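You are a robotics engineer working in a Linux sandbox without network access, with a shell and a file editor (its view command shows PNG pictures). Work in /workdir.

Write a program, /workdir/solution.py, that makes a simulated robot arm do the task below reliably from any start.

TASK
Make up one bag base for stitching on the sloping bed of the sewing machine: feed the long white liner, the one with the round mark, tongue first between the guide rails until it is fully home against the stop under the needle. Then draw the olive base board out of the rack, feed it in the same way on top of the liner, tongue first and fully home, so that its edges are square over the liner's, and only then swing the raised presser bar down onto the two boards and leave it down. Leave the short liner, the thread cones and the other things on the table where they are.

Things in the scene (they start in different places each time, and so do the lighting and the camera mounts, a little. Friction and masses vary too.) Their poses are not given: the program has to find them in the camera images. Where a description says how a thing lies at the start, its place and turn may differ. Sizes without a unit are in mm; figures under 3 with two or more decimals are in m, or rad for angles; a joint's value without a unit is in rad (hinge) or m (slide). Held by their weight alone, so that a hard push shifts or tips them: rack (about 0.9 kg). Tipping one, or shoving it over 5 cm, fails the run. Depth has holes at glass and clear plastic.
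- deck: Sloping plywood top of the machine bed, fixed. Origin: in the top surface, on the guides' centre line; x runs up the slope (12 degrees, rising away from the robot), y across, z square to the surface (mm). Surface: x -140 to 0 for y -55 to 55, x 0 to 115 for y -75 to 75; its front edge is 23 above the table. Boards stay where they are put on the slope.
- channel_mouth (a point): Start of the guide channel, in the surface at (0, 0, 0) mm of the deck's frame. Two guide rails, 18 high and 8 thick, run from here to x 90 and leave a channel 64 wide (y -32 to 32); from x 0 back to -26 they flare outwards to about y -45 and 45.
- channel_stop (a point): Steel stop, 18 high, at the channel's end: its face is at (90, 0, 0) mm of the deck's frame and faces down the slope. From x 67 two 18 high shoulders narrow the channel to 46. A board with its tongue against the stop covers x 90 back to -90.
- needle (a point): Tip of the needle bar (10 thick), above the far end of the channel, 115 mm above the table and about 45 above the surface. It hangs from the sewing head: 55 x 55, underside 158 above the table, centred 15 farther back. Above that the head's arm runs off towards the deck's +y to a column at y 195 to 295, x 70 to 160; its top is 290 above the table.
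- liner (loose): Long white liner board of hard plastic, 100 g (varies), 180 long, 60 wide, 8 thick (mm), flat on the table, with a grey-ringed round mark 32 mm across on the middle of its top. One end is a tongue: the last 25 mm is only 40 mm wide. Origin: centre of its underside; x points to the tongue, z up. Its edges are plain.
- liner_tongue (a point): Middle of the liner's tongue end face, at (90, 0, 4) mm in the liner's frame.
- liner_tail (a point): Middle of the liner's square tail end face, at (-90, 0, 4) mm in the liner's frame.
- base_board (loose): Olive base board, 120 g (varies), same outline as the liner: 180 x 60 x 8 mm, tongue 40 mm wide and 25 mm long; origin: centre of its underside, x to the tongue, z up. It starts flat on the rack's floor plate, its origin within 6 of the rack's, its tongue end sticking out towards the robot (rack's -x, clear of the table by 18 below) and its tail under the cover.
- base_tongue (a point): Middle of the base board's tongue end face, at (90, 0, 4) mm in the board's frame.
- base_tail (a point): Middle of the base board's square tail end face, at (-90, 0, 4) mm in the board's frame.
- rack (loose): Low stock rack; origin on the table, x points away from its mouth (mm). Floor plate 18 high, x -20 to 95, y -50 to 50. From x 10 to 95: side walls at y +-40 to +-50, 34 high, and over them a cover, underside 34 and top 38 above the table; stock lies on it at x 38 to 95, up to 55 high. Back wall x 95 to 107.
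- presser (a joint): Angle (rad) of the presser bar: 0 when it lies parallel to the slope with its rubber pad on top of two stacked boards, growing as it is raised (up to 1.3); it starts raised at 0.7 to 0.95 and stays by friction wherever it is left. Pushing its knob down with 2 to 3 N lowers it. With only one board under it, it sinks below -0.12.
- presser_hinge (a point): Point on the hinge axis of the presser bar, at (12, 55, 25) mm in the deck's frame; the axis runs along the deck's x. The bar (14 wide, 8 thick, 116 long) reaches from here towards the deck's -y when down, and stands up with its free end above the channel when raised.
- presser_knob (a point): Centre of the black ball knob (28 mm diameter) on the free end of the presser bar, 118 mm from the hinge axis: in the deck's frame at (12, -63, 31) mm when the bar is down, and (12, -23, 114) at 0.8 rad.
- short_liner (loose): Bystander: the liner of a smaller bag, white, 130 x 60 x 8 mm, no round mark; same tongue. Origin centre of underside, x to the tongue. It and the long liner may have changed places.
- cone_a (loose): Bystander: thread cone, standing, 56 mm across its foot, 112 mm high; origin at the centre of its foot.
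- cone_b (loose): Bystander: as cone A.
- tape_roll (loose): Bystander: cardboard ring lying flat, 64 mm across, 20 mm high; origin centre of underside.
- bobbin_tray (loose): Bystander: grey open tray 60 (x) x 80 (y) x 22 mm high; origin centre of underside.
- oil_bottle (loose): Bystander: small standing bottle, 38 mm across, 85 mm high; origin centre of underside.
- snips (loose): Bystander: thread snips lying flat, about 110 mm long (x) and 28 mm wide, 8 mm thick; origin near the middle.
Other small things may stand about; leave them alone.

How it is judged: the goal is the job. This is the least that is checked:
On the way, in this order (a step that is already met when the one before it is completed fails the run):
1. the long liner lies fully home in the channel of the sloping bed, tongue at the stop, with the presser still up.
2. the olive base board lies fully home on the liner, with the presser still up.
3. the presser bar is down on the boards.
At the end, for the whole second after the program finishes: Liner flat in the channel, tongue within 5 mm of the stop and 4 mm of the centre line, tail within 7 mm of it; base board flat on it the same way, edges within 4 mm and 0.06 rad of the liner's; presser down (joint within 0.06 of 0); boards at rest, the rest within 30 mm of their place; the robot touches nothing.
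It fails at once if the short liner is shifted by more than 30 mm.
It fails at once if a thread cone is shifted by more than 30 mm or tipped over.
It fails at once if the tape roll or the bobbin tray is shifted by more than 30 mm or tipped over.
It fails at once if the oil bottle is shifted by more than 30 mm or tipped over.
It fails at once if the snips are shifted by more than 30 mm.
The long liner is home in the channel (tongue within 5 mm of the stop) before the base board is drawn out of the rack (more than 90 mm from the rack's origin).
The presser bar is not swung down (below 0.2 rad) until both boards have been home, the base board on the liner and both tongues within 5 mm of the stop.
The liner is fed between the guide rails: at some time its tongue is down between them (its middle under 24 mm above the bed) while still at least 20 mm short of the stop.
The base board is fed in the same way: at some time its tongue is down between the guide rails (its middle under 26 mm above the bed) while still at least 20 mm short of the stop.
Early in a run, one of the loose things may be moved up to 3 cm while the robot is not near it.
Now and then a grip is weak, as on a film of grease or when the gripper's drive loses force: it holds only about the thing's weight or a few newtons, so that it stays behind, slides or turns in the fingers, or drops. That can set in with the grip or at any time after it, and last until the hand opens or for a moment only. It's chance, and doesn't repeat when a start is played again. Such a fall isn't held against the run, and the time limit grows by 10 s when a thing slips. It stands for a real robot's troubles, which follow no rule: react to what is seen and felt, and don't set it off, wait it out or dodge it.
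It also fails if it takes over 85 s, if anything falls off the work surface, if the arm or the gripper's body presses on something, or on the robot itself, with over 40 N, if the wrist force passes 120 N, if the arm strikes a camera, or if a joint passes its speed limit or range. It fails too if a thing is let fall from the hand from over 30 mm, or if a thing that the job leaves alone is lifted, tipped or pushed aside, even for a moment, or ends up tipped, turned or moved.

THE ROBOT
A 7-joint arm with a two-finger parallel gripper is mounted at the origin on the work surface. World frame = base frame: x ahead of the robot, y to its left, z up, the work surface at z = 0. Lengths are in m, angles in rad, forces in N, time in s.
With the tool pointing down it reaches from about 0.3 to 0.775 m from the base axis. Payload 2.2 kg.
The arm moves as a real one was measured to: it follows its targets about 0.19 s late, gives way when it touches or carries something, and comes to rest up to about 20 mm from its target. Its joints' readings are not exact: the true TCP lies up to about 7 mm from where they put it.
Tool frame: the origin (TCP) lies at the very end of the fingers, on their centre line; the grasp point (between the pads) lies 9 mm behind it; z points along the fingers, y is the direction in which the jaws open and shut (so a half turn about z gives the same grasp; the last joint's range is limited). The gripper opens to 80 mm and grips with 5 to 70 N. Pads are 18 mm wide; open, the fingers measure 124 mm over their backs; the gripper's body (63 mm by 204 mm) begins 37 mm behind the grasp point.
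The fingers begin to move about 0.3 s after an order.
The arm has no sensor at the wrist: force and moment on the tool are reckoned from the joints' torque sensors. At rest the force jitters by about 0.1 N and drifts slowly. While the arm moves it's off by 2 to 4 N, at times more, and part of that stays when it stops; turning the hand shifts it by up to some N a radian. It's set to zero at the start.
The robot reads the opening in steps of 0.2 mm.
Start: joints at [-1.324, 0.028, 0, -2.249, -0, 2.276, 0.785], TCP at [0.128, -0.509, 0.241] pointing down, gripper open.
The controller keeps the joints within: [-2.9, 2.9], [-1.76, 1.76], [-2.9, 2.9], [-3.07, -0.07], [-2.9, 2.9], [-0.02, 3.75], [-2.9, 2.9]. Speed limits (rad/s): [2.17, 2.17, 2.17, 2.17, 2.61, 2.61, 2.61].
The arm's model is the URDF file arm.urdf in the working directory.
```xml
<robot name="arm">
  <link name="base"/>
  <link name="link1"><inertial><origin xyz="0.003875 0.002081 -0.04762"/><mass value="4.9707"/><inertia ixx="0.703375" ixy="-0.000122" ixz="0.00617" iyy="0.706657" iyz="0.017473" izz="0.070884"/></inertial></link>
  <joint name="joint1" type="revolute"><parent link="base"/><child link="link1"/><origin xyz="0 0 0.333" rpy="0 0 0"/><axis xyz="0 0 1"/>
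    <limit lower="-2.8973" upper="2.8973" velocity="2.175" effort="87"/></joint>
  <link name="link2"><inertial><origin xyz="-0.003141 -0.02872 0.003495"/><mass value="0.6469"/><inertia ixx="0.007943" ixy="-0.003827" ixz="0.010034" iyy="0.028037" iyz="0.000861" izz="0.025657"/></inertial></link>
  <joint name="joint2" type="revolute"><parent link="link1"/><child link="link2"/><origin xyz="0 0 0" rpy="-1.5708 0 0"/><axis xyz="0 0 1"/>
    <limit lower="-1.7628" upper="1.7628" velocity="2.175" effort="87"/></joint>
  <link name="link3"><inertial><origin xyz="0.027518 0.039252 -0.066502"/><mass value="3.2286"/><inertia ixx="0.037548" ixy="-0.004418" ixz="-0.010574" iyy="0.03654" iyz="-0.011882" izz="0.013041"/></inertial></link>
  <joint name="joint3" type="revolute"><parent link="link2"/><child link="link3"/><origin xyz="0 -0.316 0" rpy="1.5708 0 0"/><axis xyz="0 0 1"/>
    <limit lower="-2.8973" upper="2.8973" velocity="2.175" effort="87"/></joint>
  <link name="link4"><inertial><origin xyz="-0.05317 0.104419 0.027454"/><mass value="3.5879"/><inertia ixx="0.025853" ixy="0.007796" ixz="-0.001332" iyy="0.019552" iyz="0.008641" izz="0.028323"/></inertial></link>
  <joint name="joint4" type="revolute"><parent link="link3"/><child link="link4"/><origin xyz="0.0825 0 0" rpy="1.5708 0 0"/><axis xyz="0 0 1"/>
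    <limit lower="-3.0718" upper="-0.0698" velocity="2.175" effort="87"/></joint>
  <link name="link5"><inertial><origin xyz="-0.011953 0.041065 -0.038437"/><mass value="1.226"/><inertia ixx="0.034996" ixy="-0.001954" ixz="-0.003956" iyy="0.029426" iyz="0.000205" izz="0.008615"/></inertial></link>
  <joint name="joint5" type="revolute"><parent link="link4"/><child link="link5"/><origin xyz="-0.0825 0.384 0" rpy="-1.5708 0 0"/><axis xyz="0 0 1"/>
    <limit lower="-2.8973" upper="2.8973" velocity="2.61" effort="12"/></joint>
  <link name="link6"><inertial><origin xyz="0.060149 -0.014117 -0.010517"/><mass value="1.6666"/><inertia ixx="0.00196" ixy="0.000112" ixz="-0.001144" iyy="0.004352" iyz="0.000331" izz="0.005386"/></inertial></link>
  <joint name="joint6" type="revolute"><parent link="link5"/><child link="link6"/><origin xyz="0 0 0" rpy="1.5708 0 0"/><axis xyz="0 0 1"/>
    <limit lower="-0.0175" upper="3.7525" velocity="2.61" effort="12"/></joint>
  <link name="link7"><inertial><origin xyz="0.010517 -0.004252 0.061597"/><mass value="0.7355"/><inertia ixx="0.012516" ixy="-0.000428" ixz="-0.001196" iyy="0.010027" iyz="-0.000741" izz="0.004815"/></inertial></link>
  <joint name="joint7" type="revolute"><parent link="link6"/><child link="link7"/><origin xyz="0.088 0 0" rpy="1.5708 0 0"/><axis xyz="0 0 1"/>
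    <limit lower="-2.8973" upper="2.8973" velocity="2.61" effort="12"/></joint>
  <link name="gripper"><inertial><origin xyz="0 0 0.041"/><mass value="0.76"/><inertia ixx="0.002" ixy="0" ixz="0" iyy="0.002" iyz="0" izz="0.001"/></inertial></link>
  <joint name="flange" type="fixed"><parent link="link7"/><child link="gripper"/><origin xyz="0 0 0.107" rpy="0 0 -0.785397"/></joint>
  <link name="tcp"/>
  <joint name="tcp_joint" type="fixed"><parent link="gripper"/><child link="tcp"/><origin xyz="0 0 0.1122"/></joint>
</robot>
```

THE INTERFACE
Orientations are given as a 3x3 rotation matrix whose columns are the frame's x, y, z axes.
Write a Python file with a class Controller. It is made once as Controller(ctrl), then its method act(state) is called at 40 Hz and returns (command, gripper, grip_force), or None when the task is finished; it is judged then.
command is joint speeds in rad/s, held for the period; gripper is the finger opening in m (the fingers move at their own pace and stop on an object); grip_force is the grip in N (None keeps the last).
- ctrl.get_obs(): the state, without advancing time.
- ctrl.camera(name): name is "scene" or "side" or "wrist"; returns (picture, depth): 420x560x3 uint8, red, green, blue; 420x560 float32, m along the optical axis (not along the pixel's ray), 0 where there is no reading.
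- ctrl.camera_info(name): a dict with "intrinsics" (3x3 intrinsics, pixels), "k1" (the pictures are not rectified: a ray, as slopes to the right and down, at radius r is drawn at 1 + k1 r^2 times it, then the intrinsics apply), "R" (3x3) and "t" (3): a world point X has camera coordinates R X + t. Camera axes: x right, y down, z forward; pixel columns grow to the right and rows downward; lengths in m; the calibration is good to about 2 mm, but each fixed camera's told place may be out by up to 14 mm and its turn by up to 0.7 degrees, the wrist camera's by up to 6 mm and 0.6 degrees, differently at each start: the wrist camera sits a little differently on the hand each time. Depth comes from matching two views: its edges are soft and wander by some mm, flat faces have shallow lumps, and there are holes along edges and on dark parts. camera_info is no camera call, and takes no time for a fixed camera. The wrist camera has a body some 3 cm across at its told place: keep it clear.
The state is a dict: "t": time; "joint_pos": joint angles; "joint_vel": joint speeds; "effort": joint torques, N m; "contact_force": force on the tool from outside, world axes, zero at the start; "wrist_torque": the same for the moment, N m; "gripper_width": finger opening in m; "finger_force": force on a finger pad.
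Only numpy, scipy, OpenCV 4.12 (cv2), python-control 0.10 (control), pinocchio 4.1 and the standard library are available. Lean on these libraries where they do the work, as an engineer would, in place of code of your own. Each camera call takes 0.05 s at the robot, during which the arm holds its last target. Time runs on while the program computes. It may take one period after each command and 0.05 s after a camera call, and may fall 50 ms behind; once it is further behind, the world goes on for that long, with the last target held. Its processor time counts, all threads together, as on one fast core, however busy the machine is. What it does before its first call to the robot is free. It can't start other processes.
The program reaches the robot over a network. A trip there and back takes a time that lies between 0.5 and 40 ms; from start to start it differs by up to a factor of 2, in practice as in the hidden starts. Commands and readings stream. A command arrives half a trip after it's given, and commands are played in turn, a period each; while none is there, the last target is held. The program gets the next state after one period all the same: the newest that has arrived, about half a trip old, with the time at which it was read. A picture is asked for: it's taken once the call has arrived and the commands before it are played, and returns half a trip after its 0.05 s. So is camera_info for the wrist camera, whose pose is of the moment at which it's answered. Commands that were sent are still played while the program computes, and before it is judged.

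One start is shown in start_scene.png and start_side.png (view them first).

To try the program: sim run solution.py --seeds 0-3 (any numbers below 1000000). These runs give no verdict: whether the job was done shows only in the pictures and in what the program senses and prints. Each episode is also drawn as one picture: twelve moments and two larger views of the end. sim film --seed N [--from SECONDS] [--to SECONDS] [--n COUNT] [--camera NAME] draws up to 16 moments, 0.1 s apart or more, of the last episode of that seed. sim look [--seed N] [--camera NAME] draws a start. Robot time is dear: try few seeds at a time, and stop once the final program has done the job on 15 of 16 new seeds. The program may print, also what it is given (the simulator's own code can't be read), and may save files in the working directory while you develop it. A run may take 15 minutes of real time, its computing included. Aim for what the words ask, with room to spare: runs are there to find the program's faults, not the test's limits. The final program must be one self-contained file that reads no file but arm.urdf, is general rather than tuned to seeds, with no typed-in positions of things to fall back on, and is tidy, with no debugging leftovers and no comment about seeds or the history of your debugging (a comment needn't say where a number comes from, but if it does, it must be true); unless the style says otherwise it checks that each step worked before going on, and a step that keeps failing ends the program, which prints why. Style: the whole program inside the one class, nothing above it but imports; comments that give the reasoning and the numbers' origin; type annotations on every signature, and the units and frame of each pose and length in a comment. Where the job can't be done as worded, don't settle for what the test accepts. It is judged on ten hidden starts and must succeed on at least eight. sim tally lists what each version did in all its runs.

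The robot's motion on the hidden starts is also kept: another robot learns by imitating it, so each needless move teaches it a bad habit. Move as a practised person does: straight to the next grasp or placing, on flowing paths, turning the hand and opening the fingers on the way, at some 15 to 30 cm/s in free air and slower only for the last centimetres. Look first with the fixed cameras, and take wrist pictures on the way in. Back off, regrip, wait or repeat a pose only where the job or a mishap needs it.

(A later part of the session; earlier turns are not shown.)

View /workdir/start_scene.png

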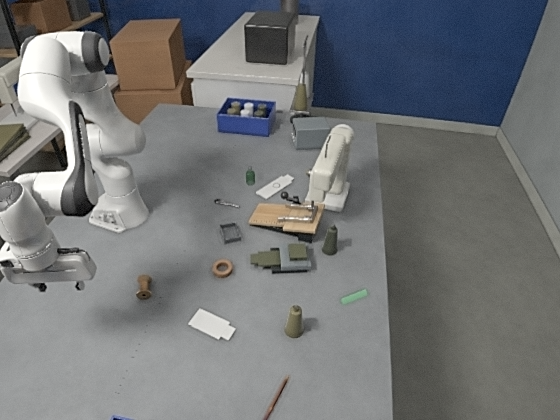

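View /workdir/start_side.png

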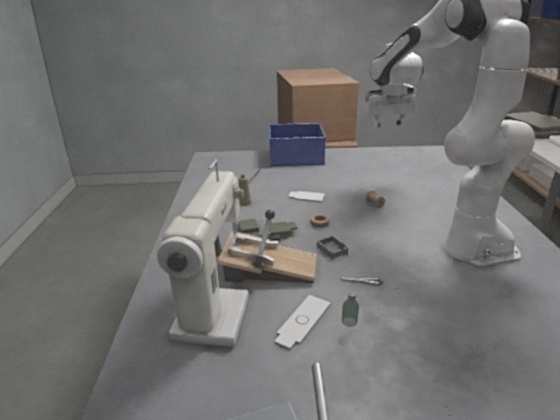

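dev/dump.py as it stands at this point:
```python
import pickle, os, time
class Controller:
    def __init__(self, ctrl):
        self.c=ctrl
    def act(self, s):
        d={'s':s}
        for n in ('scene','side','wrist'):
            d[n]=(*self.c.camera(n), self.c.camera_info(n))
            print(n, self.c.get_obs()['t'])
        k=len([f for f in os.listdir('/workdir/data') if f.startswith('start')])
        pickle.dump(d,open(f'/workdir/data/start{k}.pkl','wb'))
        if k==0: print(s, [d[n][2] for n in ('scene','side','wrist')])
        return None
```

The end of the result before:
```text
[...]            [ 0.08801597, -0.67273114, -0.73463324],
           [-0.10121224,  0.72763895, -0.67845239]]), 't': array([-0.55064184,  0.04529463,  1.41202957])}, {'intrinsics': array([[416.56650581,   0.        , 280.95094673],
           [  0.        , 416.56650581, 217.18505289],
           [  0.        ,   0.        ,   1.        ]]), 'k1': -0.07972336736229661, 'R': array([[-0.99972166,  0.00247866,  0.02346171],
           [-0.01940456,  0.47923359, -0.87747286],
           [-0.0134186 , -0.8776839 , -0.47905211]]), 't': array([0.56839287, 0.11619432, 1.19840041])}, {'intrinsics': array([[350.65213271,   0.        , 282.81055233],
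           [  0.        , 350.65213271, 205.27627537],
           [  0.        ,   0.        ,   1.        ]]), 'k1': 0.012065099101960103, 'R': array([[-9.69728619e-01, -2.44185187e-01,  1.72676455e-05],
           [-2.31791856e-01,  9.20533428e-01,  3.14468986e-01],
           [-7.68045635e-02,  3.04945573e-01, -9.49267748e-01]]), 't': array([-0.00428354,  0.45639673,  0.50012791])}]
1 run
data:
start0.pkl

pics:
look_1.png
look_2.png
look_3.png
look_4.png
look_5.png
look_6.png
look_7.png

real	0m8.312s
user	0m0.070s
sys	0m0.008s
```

```bash
cd /workdir; for s in 1 2 3 4 5 6 7 8 9 10 11; do sim run dev/dump.py --seeds $s-$s | head -1; done; ls data; cat > dev/common.py <<'E'
import pickle, numpy as np, cv2
def load(k): return pickle.load(open(f'/workdir/data/start{k}.pkl','rb'))
def cloud(depth, info):
    K=info['intrinsics']; v,u=np.mgrid[0:420,0:560]
    xd=(u-K[0,2])/K[0,0]; yd=(v-K[1,2])/K[1,1]
    x,y=xd.copy(),yd.copy()
    for _ in range(8):
        f=1+info['k1']*(x*x+y*y); x=xd/f; y=yd/f
    P=np.stack([x*depth,y*depth,depth],-1)
    return (P-info['t'])@info['R']
def top(P,rgb,valid,res=0.002,x0=0.15,x1=0.95,y0=-0.55,y1=0.55,zmax=0.2):
    p=P[valid];c=rgb[valid]
    m=(p[:,0]>x0)&(p[:,0]<x1)&(p[:,1]>y0)&(p[:,1]<y1)&(p[:,2]<zmax)
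    p=p[m];c=c[m];o=np.argsort(p[:,2]);p=p[o];c=c[o]
    H=int((x1-x0)/res)+2;W=int((y1-y0)/res)+2
    im=np.zeros((H,W,3),np.uint8);h=np.full((H,W),-0.02)
    for di in (0,1):
      for dj in (0,1):
        i=((x1-p[:,0])/res).astype(int)+di;j=((y1-p[:,1])/res).astype(int)+dj
        im[i,j]=c;h[i,j]=p[:,2]
    return im,h
E
cat > dev/v1.py <<'E'
from common import *
import sys,matplotlib.cm as cm
d=load(int(sys.argv[1]))
rows=[]
for n in ('scene','side'):
    rgb,dep,info=d[n];P=cloud(dep,info)
    print(n,-info['R'].T@info['t'])
    im,h=top(P,rgb,dep>0,res=0.0015)
    hc=(cm.turbo(np.clip((h+0.01)/0.08,0,1))[...,:3]*255).astype(np.uint8)
    rows.append(np.hstack([im,hc]))
cv2.imwrite('/workdir/m.png',np.vstack(rows)[...,::-1])
E
cd dev; python3 v1.py 0
```

View /workdir/m.png

```text
seed 1: ran (1.53 s)
seed 2: ran (1.56 s)
seed 3: ran (1.52 s)
seed 4: ran (1.52 s)
seed 5: ran (1.52 s)
seed 6: ran (1.52 s)
seed 7: ran (1.55 s)
seed 8: ran (1.54 s)
seed 9: ran (1.56 s)
seed 10: ran (1.52 s)
seed 11: ran (1.56 s)
start0.pkl
start1.pkl
start10.pkl
start11.pkl
start2.pkl
start3.pkl
start4.pkl
start5.pkl
start6.pkl
start7.pkl
start8.pkl
start9.pkl
scene [ 0.68459416 -0.92315287  0.98904255]
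side [0.58657021 0.99472366 0.66271813]
```

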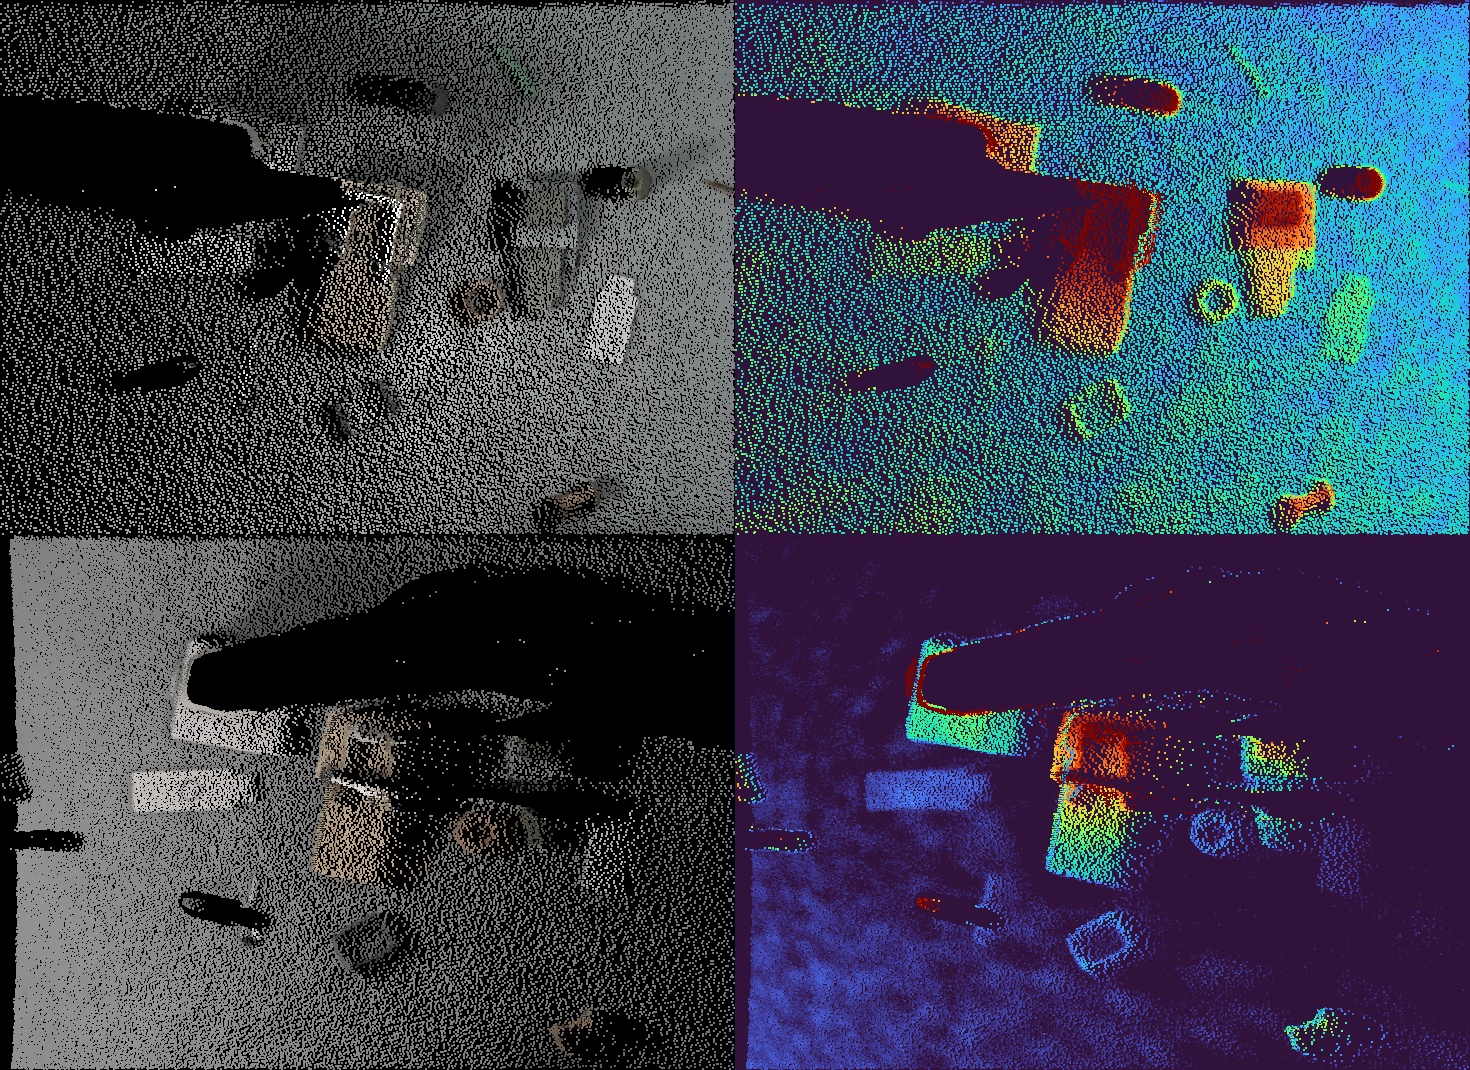

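```bash
cd /workdir/dev; cat >> common.py <<'E'
from scipy.spatial.transform import Rotation as Rot
def level(dep,info):
    P=cloud(dep,info)
    m=(dep>0)&(P[...,0]>0.15)&(P[...,0]<0.85)&(abs(P[...,1])<0.55)&(abs(P[...,2])<0.05)
    p=P[m];A=np.c_[p[:,:2],np.ones(len(p))];w=np.array([0,0,np.median(p[:,2])])
    for th in (0.015,0.008,0.005,0.004,0.004):
        k=abs(p[:,2]-A@w)<th;w=np.linalg.lstsq(A[k],p[k,2],rcond=None)[0]
    c=-info['R'].T@info['t']
    n=np.array([-w[0],-w[1],1]);n/=np.linalg.norm(n)
    Q=Rot.from_rotvec(np.cross(n,[0,0,1])).as_matrix()
    h=n@(c-np.array([0,0,w[2]]))
    R=info['R']@Q.T;c2=np.array([c[0],c[1],h])
    return dict(info,R=R,t=-R@c2),w,h-c[2],np.std((p[:,2]-A@w)[k])
def proj(X,info):
    p=X@info['R'].T+info['t'];x=p[...,:2]/p[...,2:];x=x*(1+info['k1']*(x*x).sum(-1,keepdims=True))
    K=info['intrinsics'];return x*K[0,0]+K[:2,2]
def ortho(rgb,info,z=0.008,res=0.002,x0=0.2,x1=0.9,y0=-0.55,y1=0.5):
    X,Y=np.meshgrid(np.arange(x1,x0,-res),np.arange(y1,y0,-res),indexing='ij')
    uv=proj(np.stack([X,Y,X*0+z],-1),info).astype(np.float32)
    return cv2.remap(rgb,uv[...,0],uv[...,1],cv2.INTER_CUBIC)
E
cat > v2.py <<'E'
from common import *
import sys
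T=[]
for k in range(12):
    d=load(k);o=[]
    for n in ('scene','side'):
        rgb,dep,info=d[n];i2,w,dz,sd=level(dep,info);print(k,n,w.round(4),round(dz,4),round(sd,4))
        o.append(ortho(rgb,i2))
    T.append(np.hstack(o))
for j in range(2):
  cv2.imwrite(f'/workdir/m{j}.png',np.vstack([np.hstack(T[6*j+2*i:6*j+2*i+2]) for i in range(3)])[...,::-1])
E
python3 v2.py
```

View /workdir/m0.png

View /workdir/m1.png

```text
0 scene [-0.0078  0.0078  0.0186] -0.0062 0.002
0 side [-0.0103  0.006  -0.0055] 0.0056 0.0017
1 scene [ 0.0022  0.0051 -0.0027] 0.006 0.0019
1 side [-0.0052 -0.0007 -0.0022] 0.0059 0.0018
2 scene [-0.0006  0.01    0.0053] 0.0042 0.0019
2 side [ 0.0094  0.0068 -0.0202] 0.0078 0.0018
3 scene [ 0.003  -0.0046 -0.0106] 0.0043 0.002
3 side [ 0.0024 -0.0105  0.0085] 0.0009 0.0018
4 scene [-0.0054 -0.0008  0.0094] -0.0064 0.002
4 side [-0.0065  0.0065 -0.0088] 0.0064 0.0017
5 scene [-0.0037 -0.006  -0.002 ] -0.0009 0.002
5 side [ 0.0028  0.0061 -0.0067] -0.001 0.0017
6 scene [0.0036 0.0008 0.0023] -0.0041 0.002
6 side [ 0.0092 -0.0004 -0.0031] -0.0019 0.0017
7 scene [-0.0065  0.0028  0.0082] -0.0012 0.0019
7 side [-0.0003  0.0013 -0.0009] -0.0003 0.0017
8 scene [ 0.0066 -0.0091 -0.0138] 0.0006 0.0019
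8 side [-0.004  -0.0046  0.01  ] -0.003 0.0018
9 scene [0.0033 0.0081 0.0088] -0.0037 0.0019
9 side [-0.0054  0.0102 -0.0179] 0.0107 0.0017
10 scene [0.005  0.0049 0.0037] -0.0027 0.002
10 side [-0.0051  0.0087 -0.0052] -0.0006 0.0018
11 scene [-0.0051 -0.0029 -0.0007] 0.0015 0.002
11 side [0.001  0.0035 0.0052] -0.0093 0.0017
```

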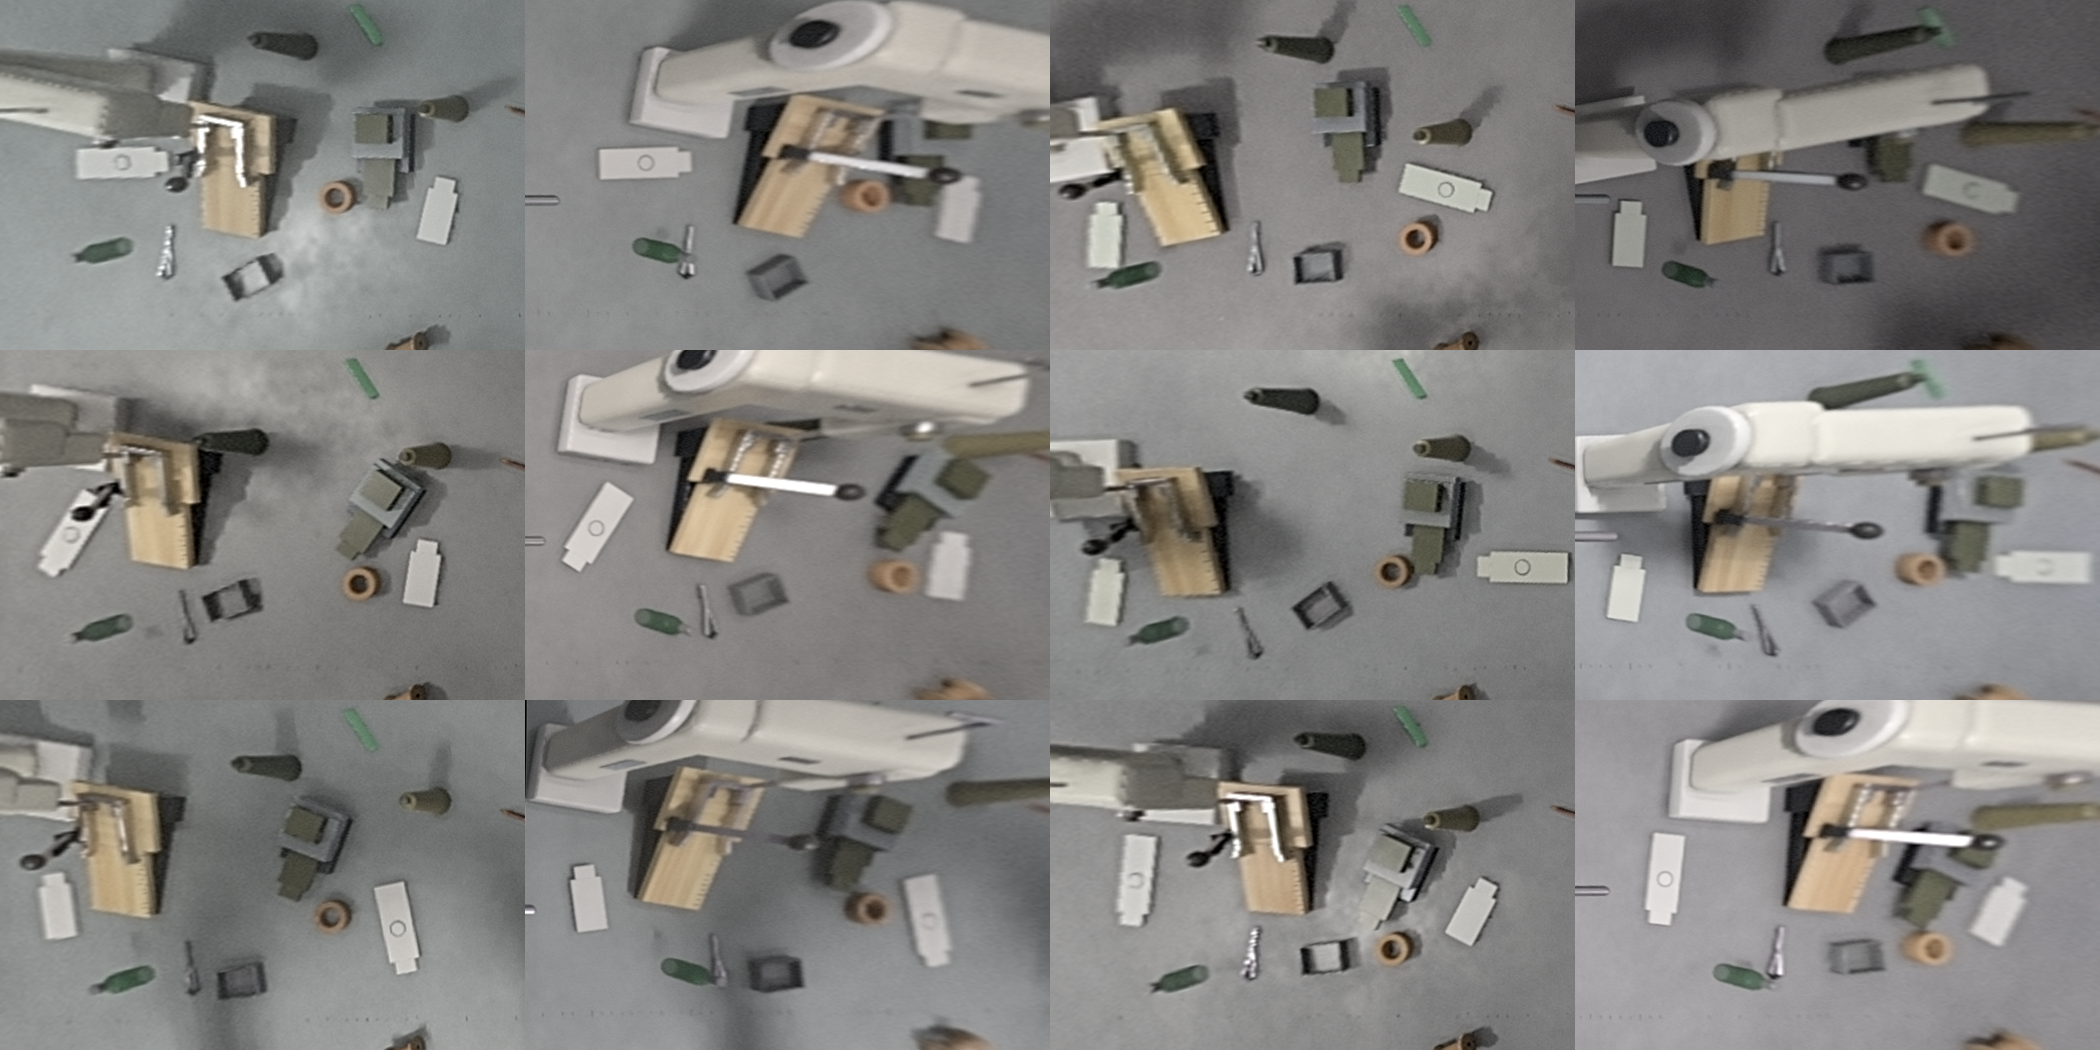

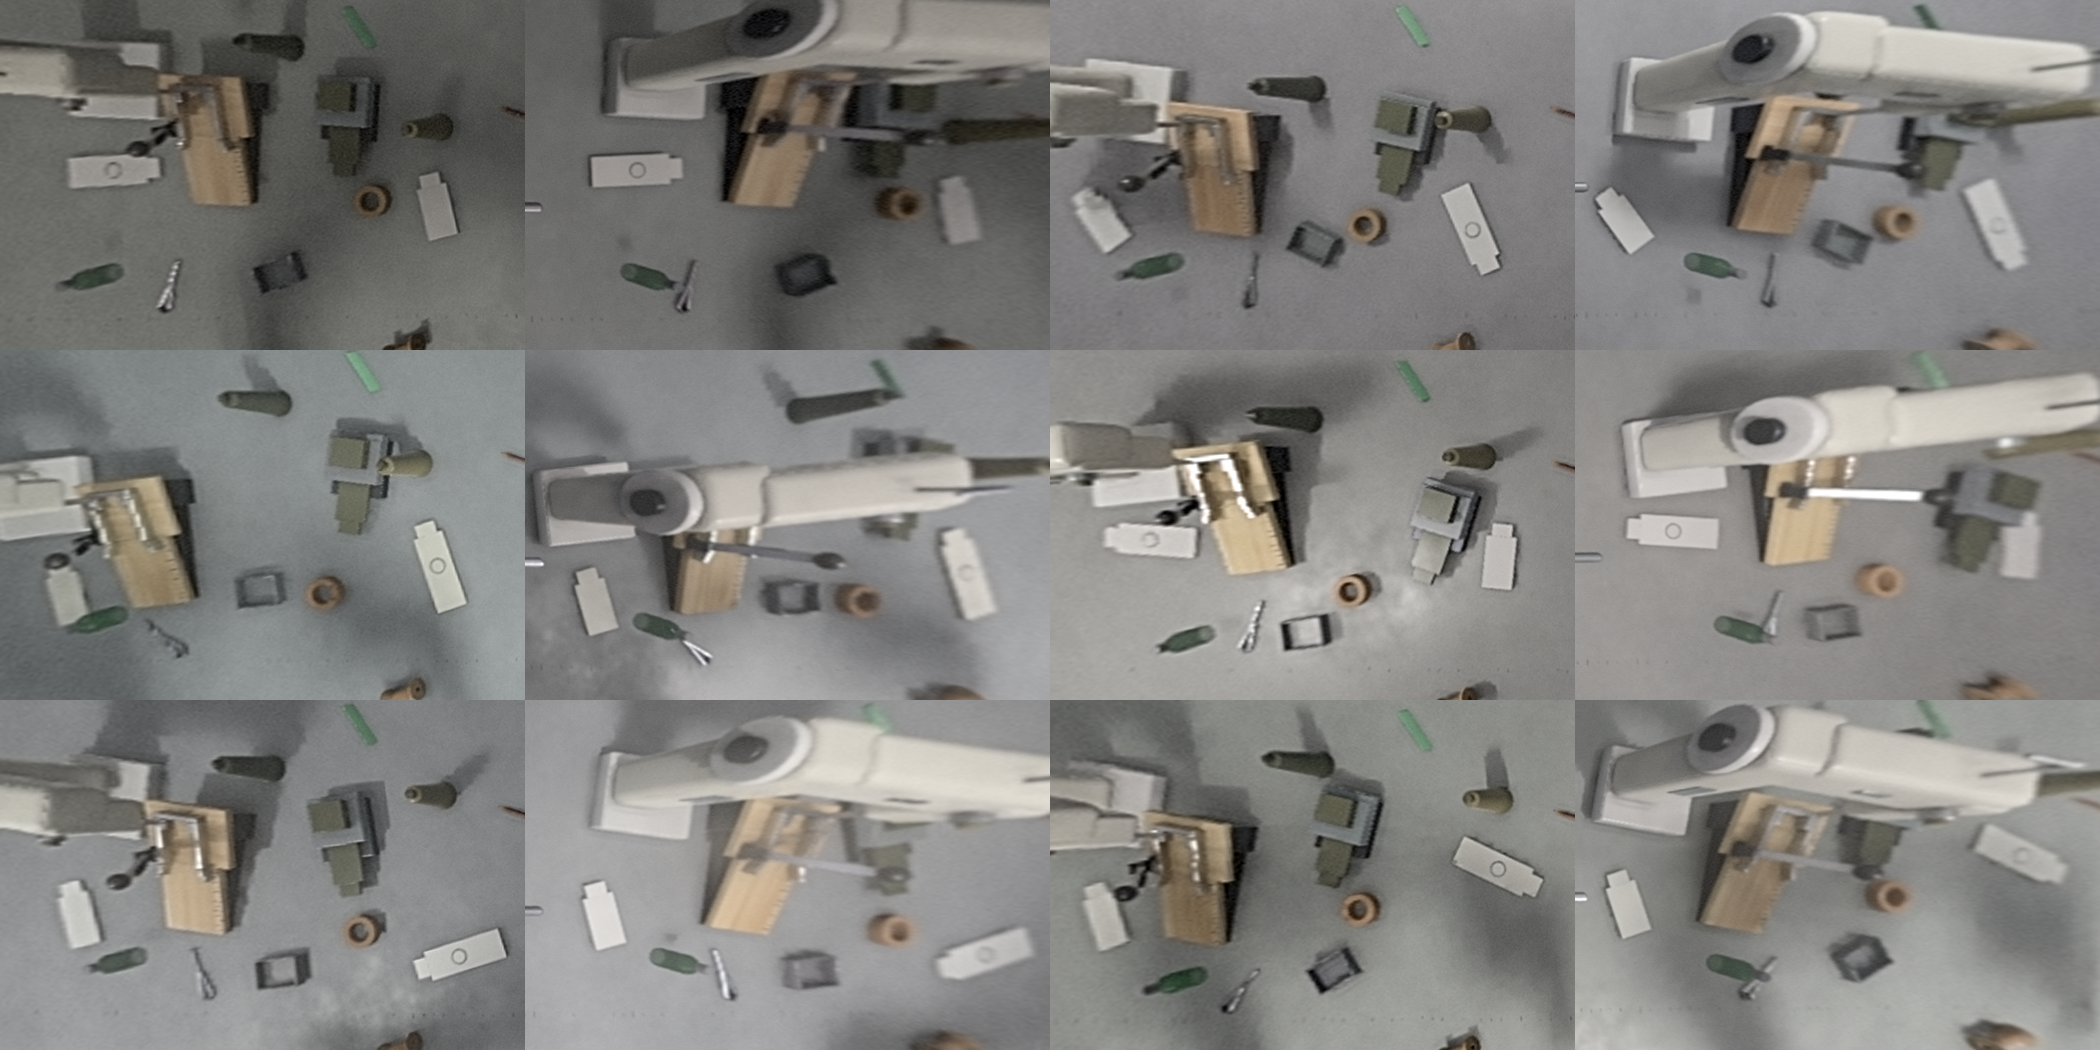

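```bash
cd /workdir; cat > dev/explore.py <<'E'
import pickle, numpy as np, pinocchio as pin
from scipy.spatial.transform import Rotation as Rot
class Controller:
    def __init__(self, ctrl):
        self.c=ctrl; self.m=pin.buildModelFromUrdf('arm.urdf'); self.d=self.m.createData(); self.f=self.m.getFrameId('tcp')
        self.g=self.run(); self.log=[]; self.pics=[]; self.w=0.08
    def ik(self,p,yaw,pitch,q):
        R=(Rot.from_euler('ZY',[yaw,pitch])*Rot.from_euler('x',np.pi)).as_matrix()
        q=q.copy(); q[0]=np.arctan2(p[1],p[0]); q[6]=q[0]+0.785-yaw
        for _ in range(50):
            pin.framesForwardKinematics(self.m,self.d,q);T=self.d.oMf[self.f]
            e=np.r_[p-T.translation,pin.log3(R@T.rotation.T)]
            J=pin.computeFrameJacobian(self.m,self.d,q,self.f,pin.LOCAL_WORLD_ALIGNED);J[:,2]=0
            q+=np.linalg.pinv(J)@e*0.7
        return q
    def go(self,p,yaw,pitch,T,hold=0.8,mid=False):
        q0=self.q.copy();q1=self.ik(np.array(p),yaw,pitch,q0);n=int(T*40)
        for i in range(1,n+1):
            s=i/n;s=s**3*(10-15*s+6*s*s)
            if mid and i in (int(n*0.5),int(n*0.75)): self.pic()
            yield (q0+(q1-q0)*s-self.q)*40
        for i in range(int(hold*40)): yield np.zeros(7)
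        self.pic()
    def pic(self):
        t0=self.c.get_obs()
        a=self.c.camera('wrist');t1=self.c.get_obs();i=self.c.camera_info('wrist');t2=self.c.get_obs()
        self.pics.append((*a,i,t0,t1,t2))
    def run(self):
        self.q=self.s['joint_pos'].copy();pi=np.pi
        self.pic()
        yield from self.go([0.55,-0.26,0.2],0,0,2.0)
        yield from self.go([0.55,-0.26,0.11],0,0,1.0,mid=True)
        yield from self.go([0.45,-0.1,0.22],1.5,0,1.5,0)
        yield from self.go([0.45,0.03,0.2],pi,0,1.5)
        yield from self.go([0.47,0.03,0.12],pi-0.13,0.21,1.2,mid=True)
        self.w=0.06
        yield from self.go([0.50,0.03,0.07],pi-0.13,0.21,1.0)
        self.w=0.02
        yield from self.go([0.49,0.03,0.07],pi-0.13,0.21,0.6)
        yield from self.go([0.49,0.033,0.07],pi-0.13,0.21,0.6)
        self.w=0.08
        yield from self.go([0.42,0.1,0.22],pi-0.5,0,1.2,0)
        yield from self.go([0.50,0.28,0.16],pi/2,0,1.5)
        pickle.dump((self.log,self.pics),open('/workdir/data/ex0.pkl','wb'))
    def act(self,s):
        self.s=s
        v=next(self.g,None)
        if v is None: return None
        self.q+=v/40; self.log.append((s,self.q.copy()))
        return v,self.w,20
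E
time sim run dev/explore.py --seeds 0-0; cd dev; cat > v3.py <<'E'
from common import *
import pinocchio as pin, matplotlib; matplotlib.use('Agg'); import matplotlib.pyplot as plt
log,pics=pickle.load(open('../data/ex0.pkl','rb'))
m=pin.buildModelFromUrdf('../arm.urdf');d=m.createData();f=m.getFrameId('tcp')
def fk(q): pin.framesForwardKinematics(m,d,q);return d.oMf[f].homogeneous.copy()
np.set_printoptions(precision=4,suppress=True,linewidth=150)
for p in pics:
    i=p[2];C=np.eye(4);C[:3,:3]=i['R'].T;C[:3,3]=-i['R'].T@i['t']
    M=np.linalg.inv(fk(p[5]['joint_pos']))@C
    print(p[3]['t'],p[4]['t'],p[5]['t'],M[:3,3],Rot.from_matrix(M[:3,:3]).as_rotvec(),p[5]['gripper_width'])
ims=[p[0] for p in pics]
while len(ims)%4: ims.append(ims[0]*0)
cv2.imwrite('../m0.png',np.vstack([np.hstack(ims[i:i+4]) for i in range(0,len(ims),4)])[...,::-1])
t=np.array([s['t'] for s,q in log]);Q=np.array([s['joint_pos'] for s,q in log]);U=np.array([q for s,q in log])
fig,a=plt.subplots(5,1,figsize=(16,14))
a[0].plot(t,U);a[0].plot(t,Q,'--');a[1].plot(t,U-Q);a[1].set_ylim(-.04,.04);a[1].legend(range(1,8))
a[2].plot(t,[fk(u)[:3,3]-fk(q)[:3,3] for u,q in zip(U,Q)]);a[2].set_ylim(-.03,.03)
a[3].plot(t,[s['contact_force'] for s,q in log]);a[4].plot(t,[s['gripper_width'] for s,q in log])
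for x in a:x.grid()
plt.tight_layout();plt.savefig('../m1.png')
E
python3 v3.py
```

View /workdir/m0.png

View /workdir/m1.png

```text
seed 0: ran (21.1 s)
  peaks (forces smoothed over 0.04 s; joint_speed as a share of its limit): {'wrist_N': 1.31, 'joint_speed': 0.63}
seed 0 drawn, picture: /workdir/pics/film_13_0.png
1 run
0.0 0.0583 0.075 [ 0.0653  0.0043 -0.0924] [-0.248  -0.248   1.5566] 0.080507
2.875 2.95 2.9667 [ 0.0653  0.0043 -0.0924] [-0.248  -0.248   1.5567] 0.08007299999999999
3.4417 3.5083 3.525 [ 0.0653  0.0043 -0.0924] [-0.248  -0.248   1.5566] 0.08007299999999999
3.775 3.8417 3.8667 [ 0.0653  0.0043 -0.0936] [-0.248  -0.248   1.5567] 0.08007299999999999
4.9417 5.0083 5.025 [ 0.0653  0.0044 -0.0924] [-0.248  -0.248   1.5567] 0.08007299999999999
6.525 6.5917 6.6083 [ 0.0653  0.0043 -0.0924] [-0.248  -0.248   1.5566] 0.08007299999999999
8.9083 8.9833 9.0 [ 0.0653  0.0043 -0.0924] [-0.248  -0.248   1.5566] 0.08007299999999999
9.575 9.6417 9.6583 [ 0.0653  0.0043 -0.0924] [-0.248  -0.248   1.5566] 0.08007299999999999
9.9583 10.025 10.0417 [ 0.0653  0.0043 -0.0924] [-0.248  -0.248   1.5567] 0.08007299999999999
11.1667 11.2417 11.2583 [ 0.0653  0.0043 -0.0924] [-0.248  -0.248   1.5566] 0.08007299999999999
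13.0583 13.125 13.1417 [ 0.0653  0.0043 -0.0924] [-0.248  -0.248   1.5566] 0.059891999999999994
14.5417 14.6083 14.6333 [ 0.0653  0.0043 -0.0924] [-0.248  -0.248   1.5566] 0.019964
16.0333 16.1 16.1167 [ 0.0653  0.0043 -0.0924] [-0.248  -0.248   1.5567] 0.019964
17.3167 17.3833 17.4 [ 0.0653  0.0043 -0.0924] [-0.248  -0.248   1.5567] 0.08007299999999999
19.7 19.775 19.7917 [ 0.0653  0.0043 -0.0924] [-0.248  -0.248   1.5566] 0.08007299999999999

real	0m55.779s
user	0m0.052s
sys	0m0.009s
```

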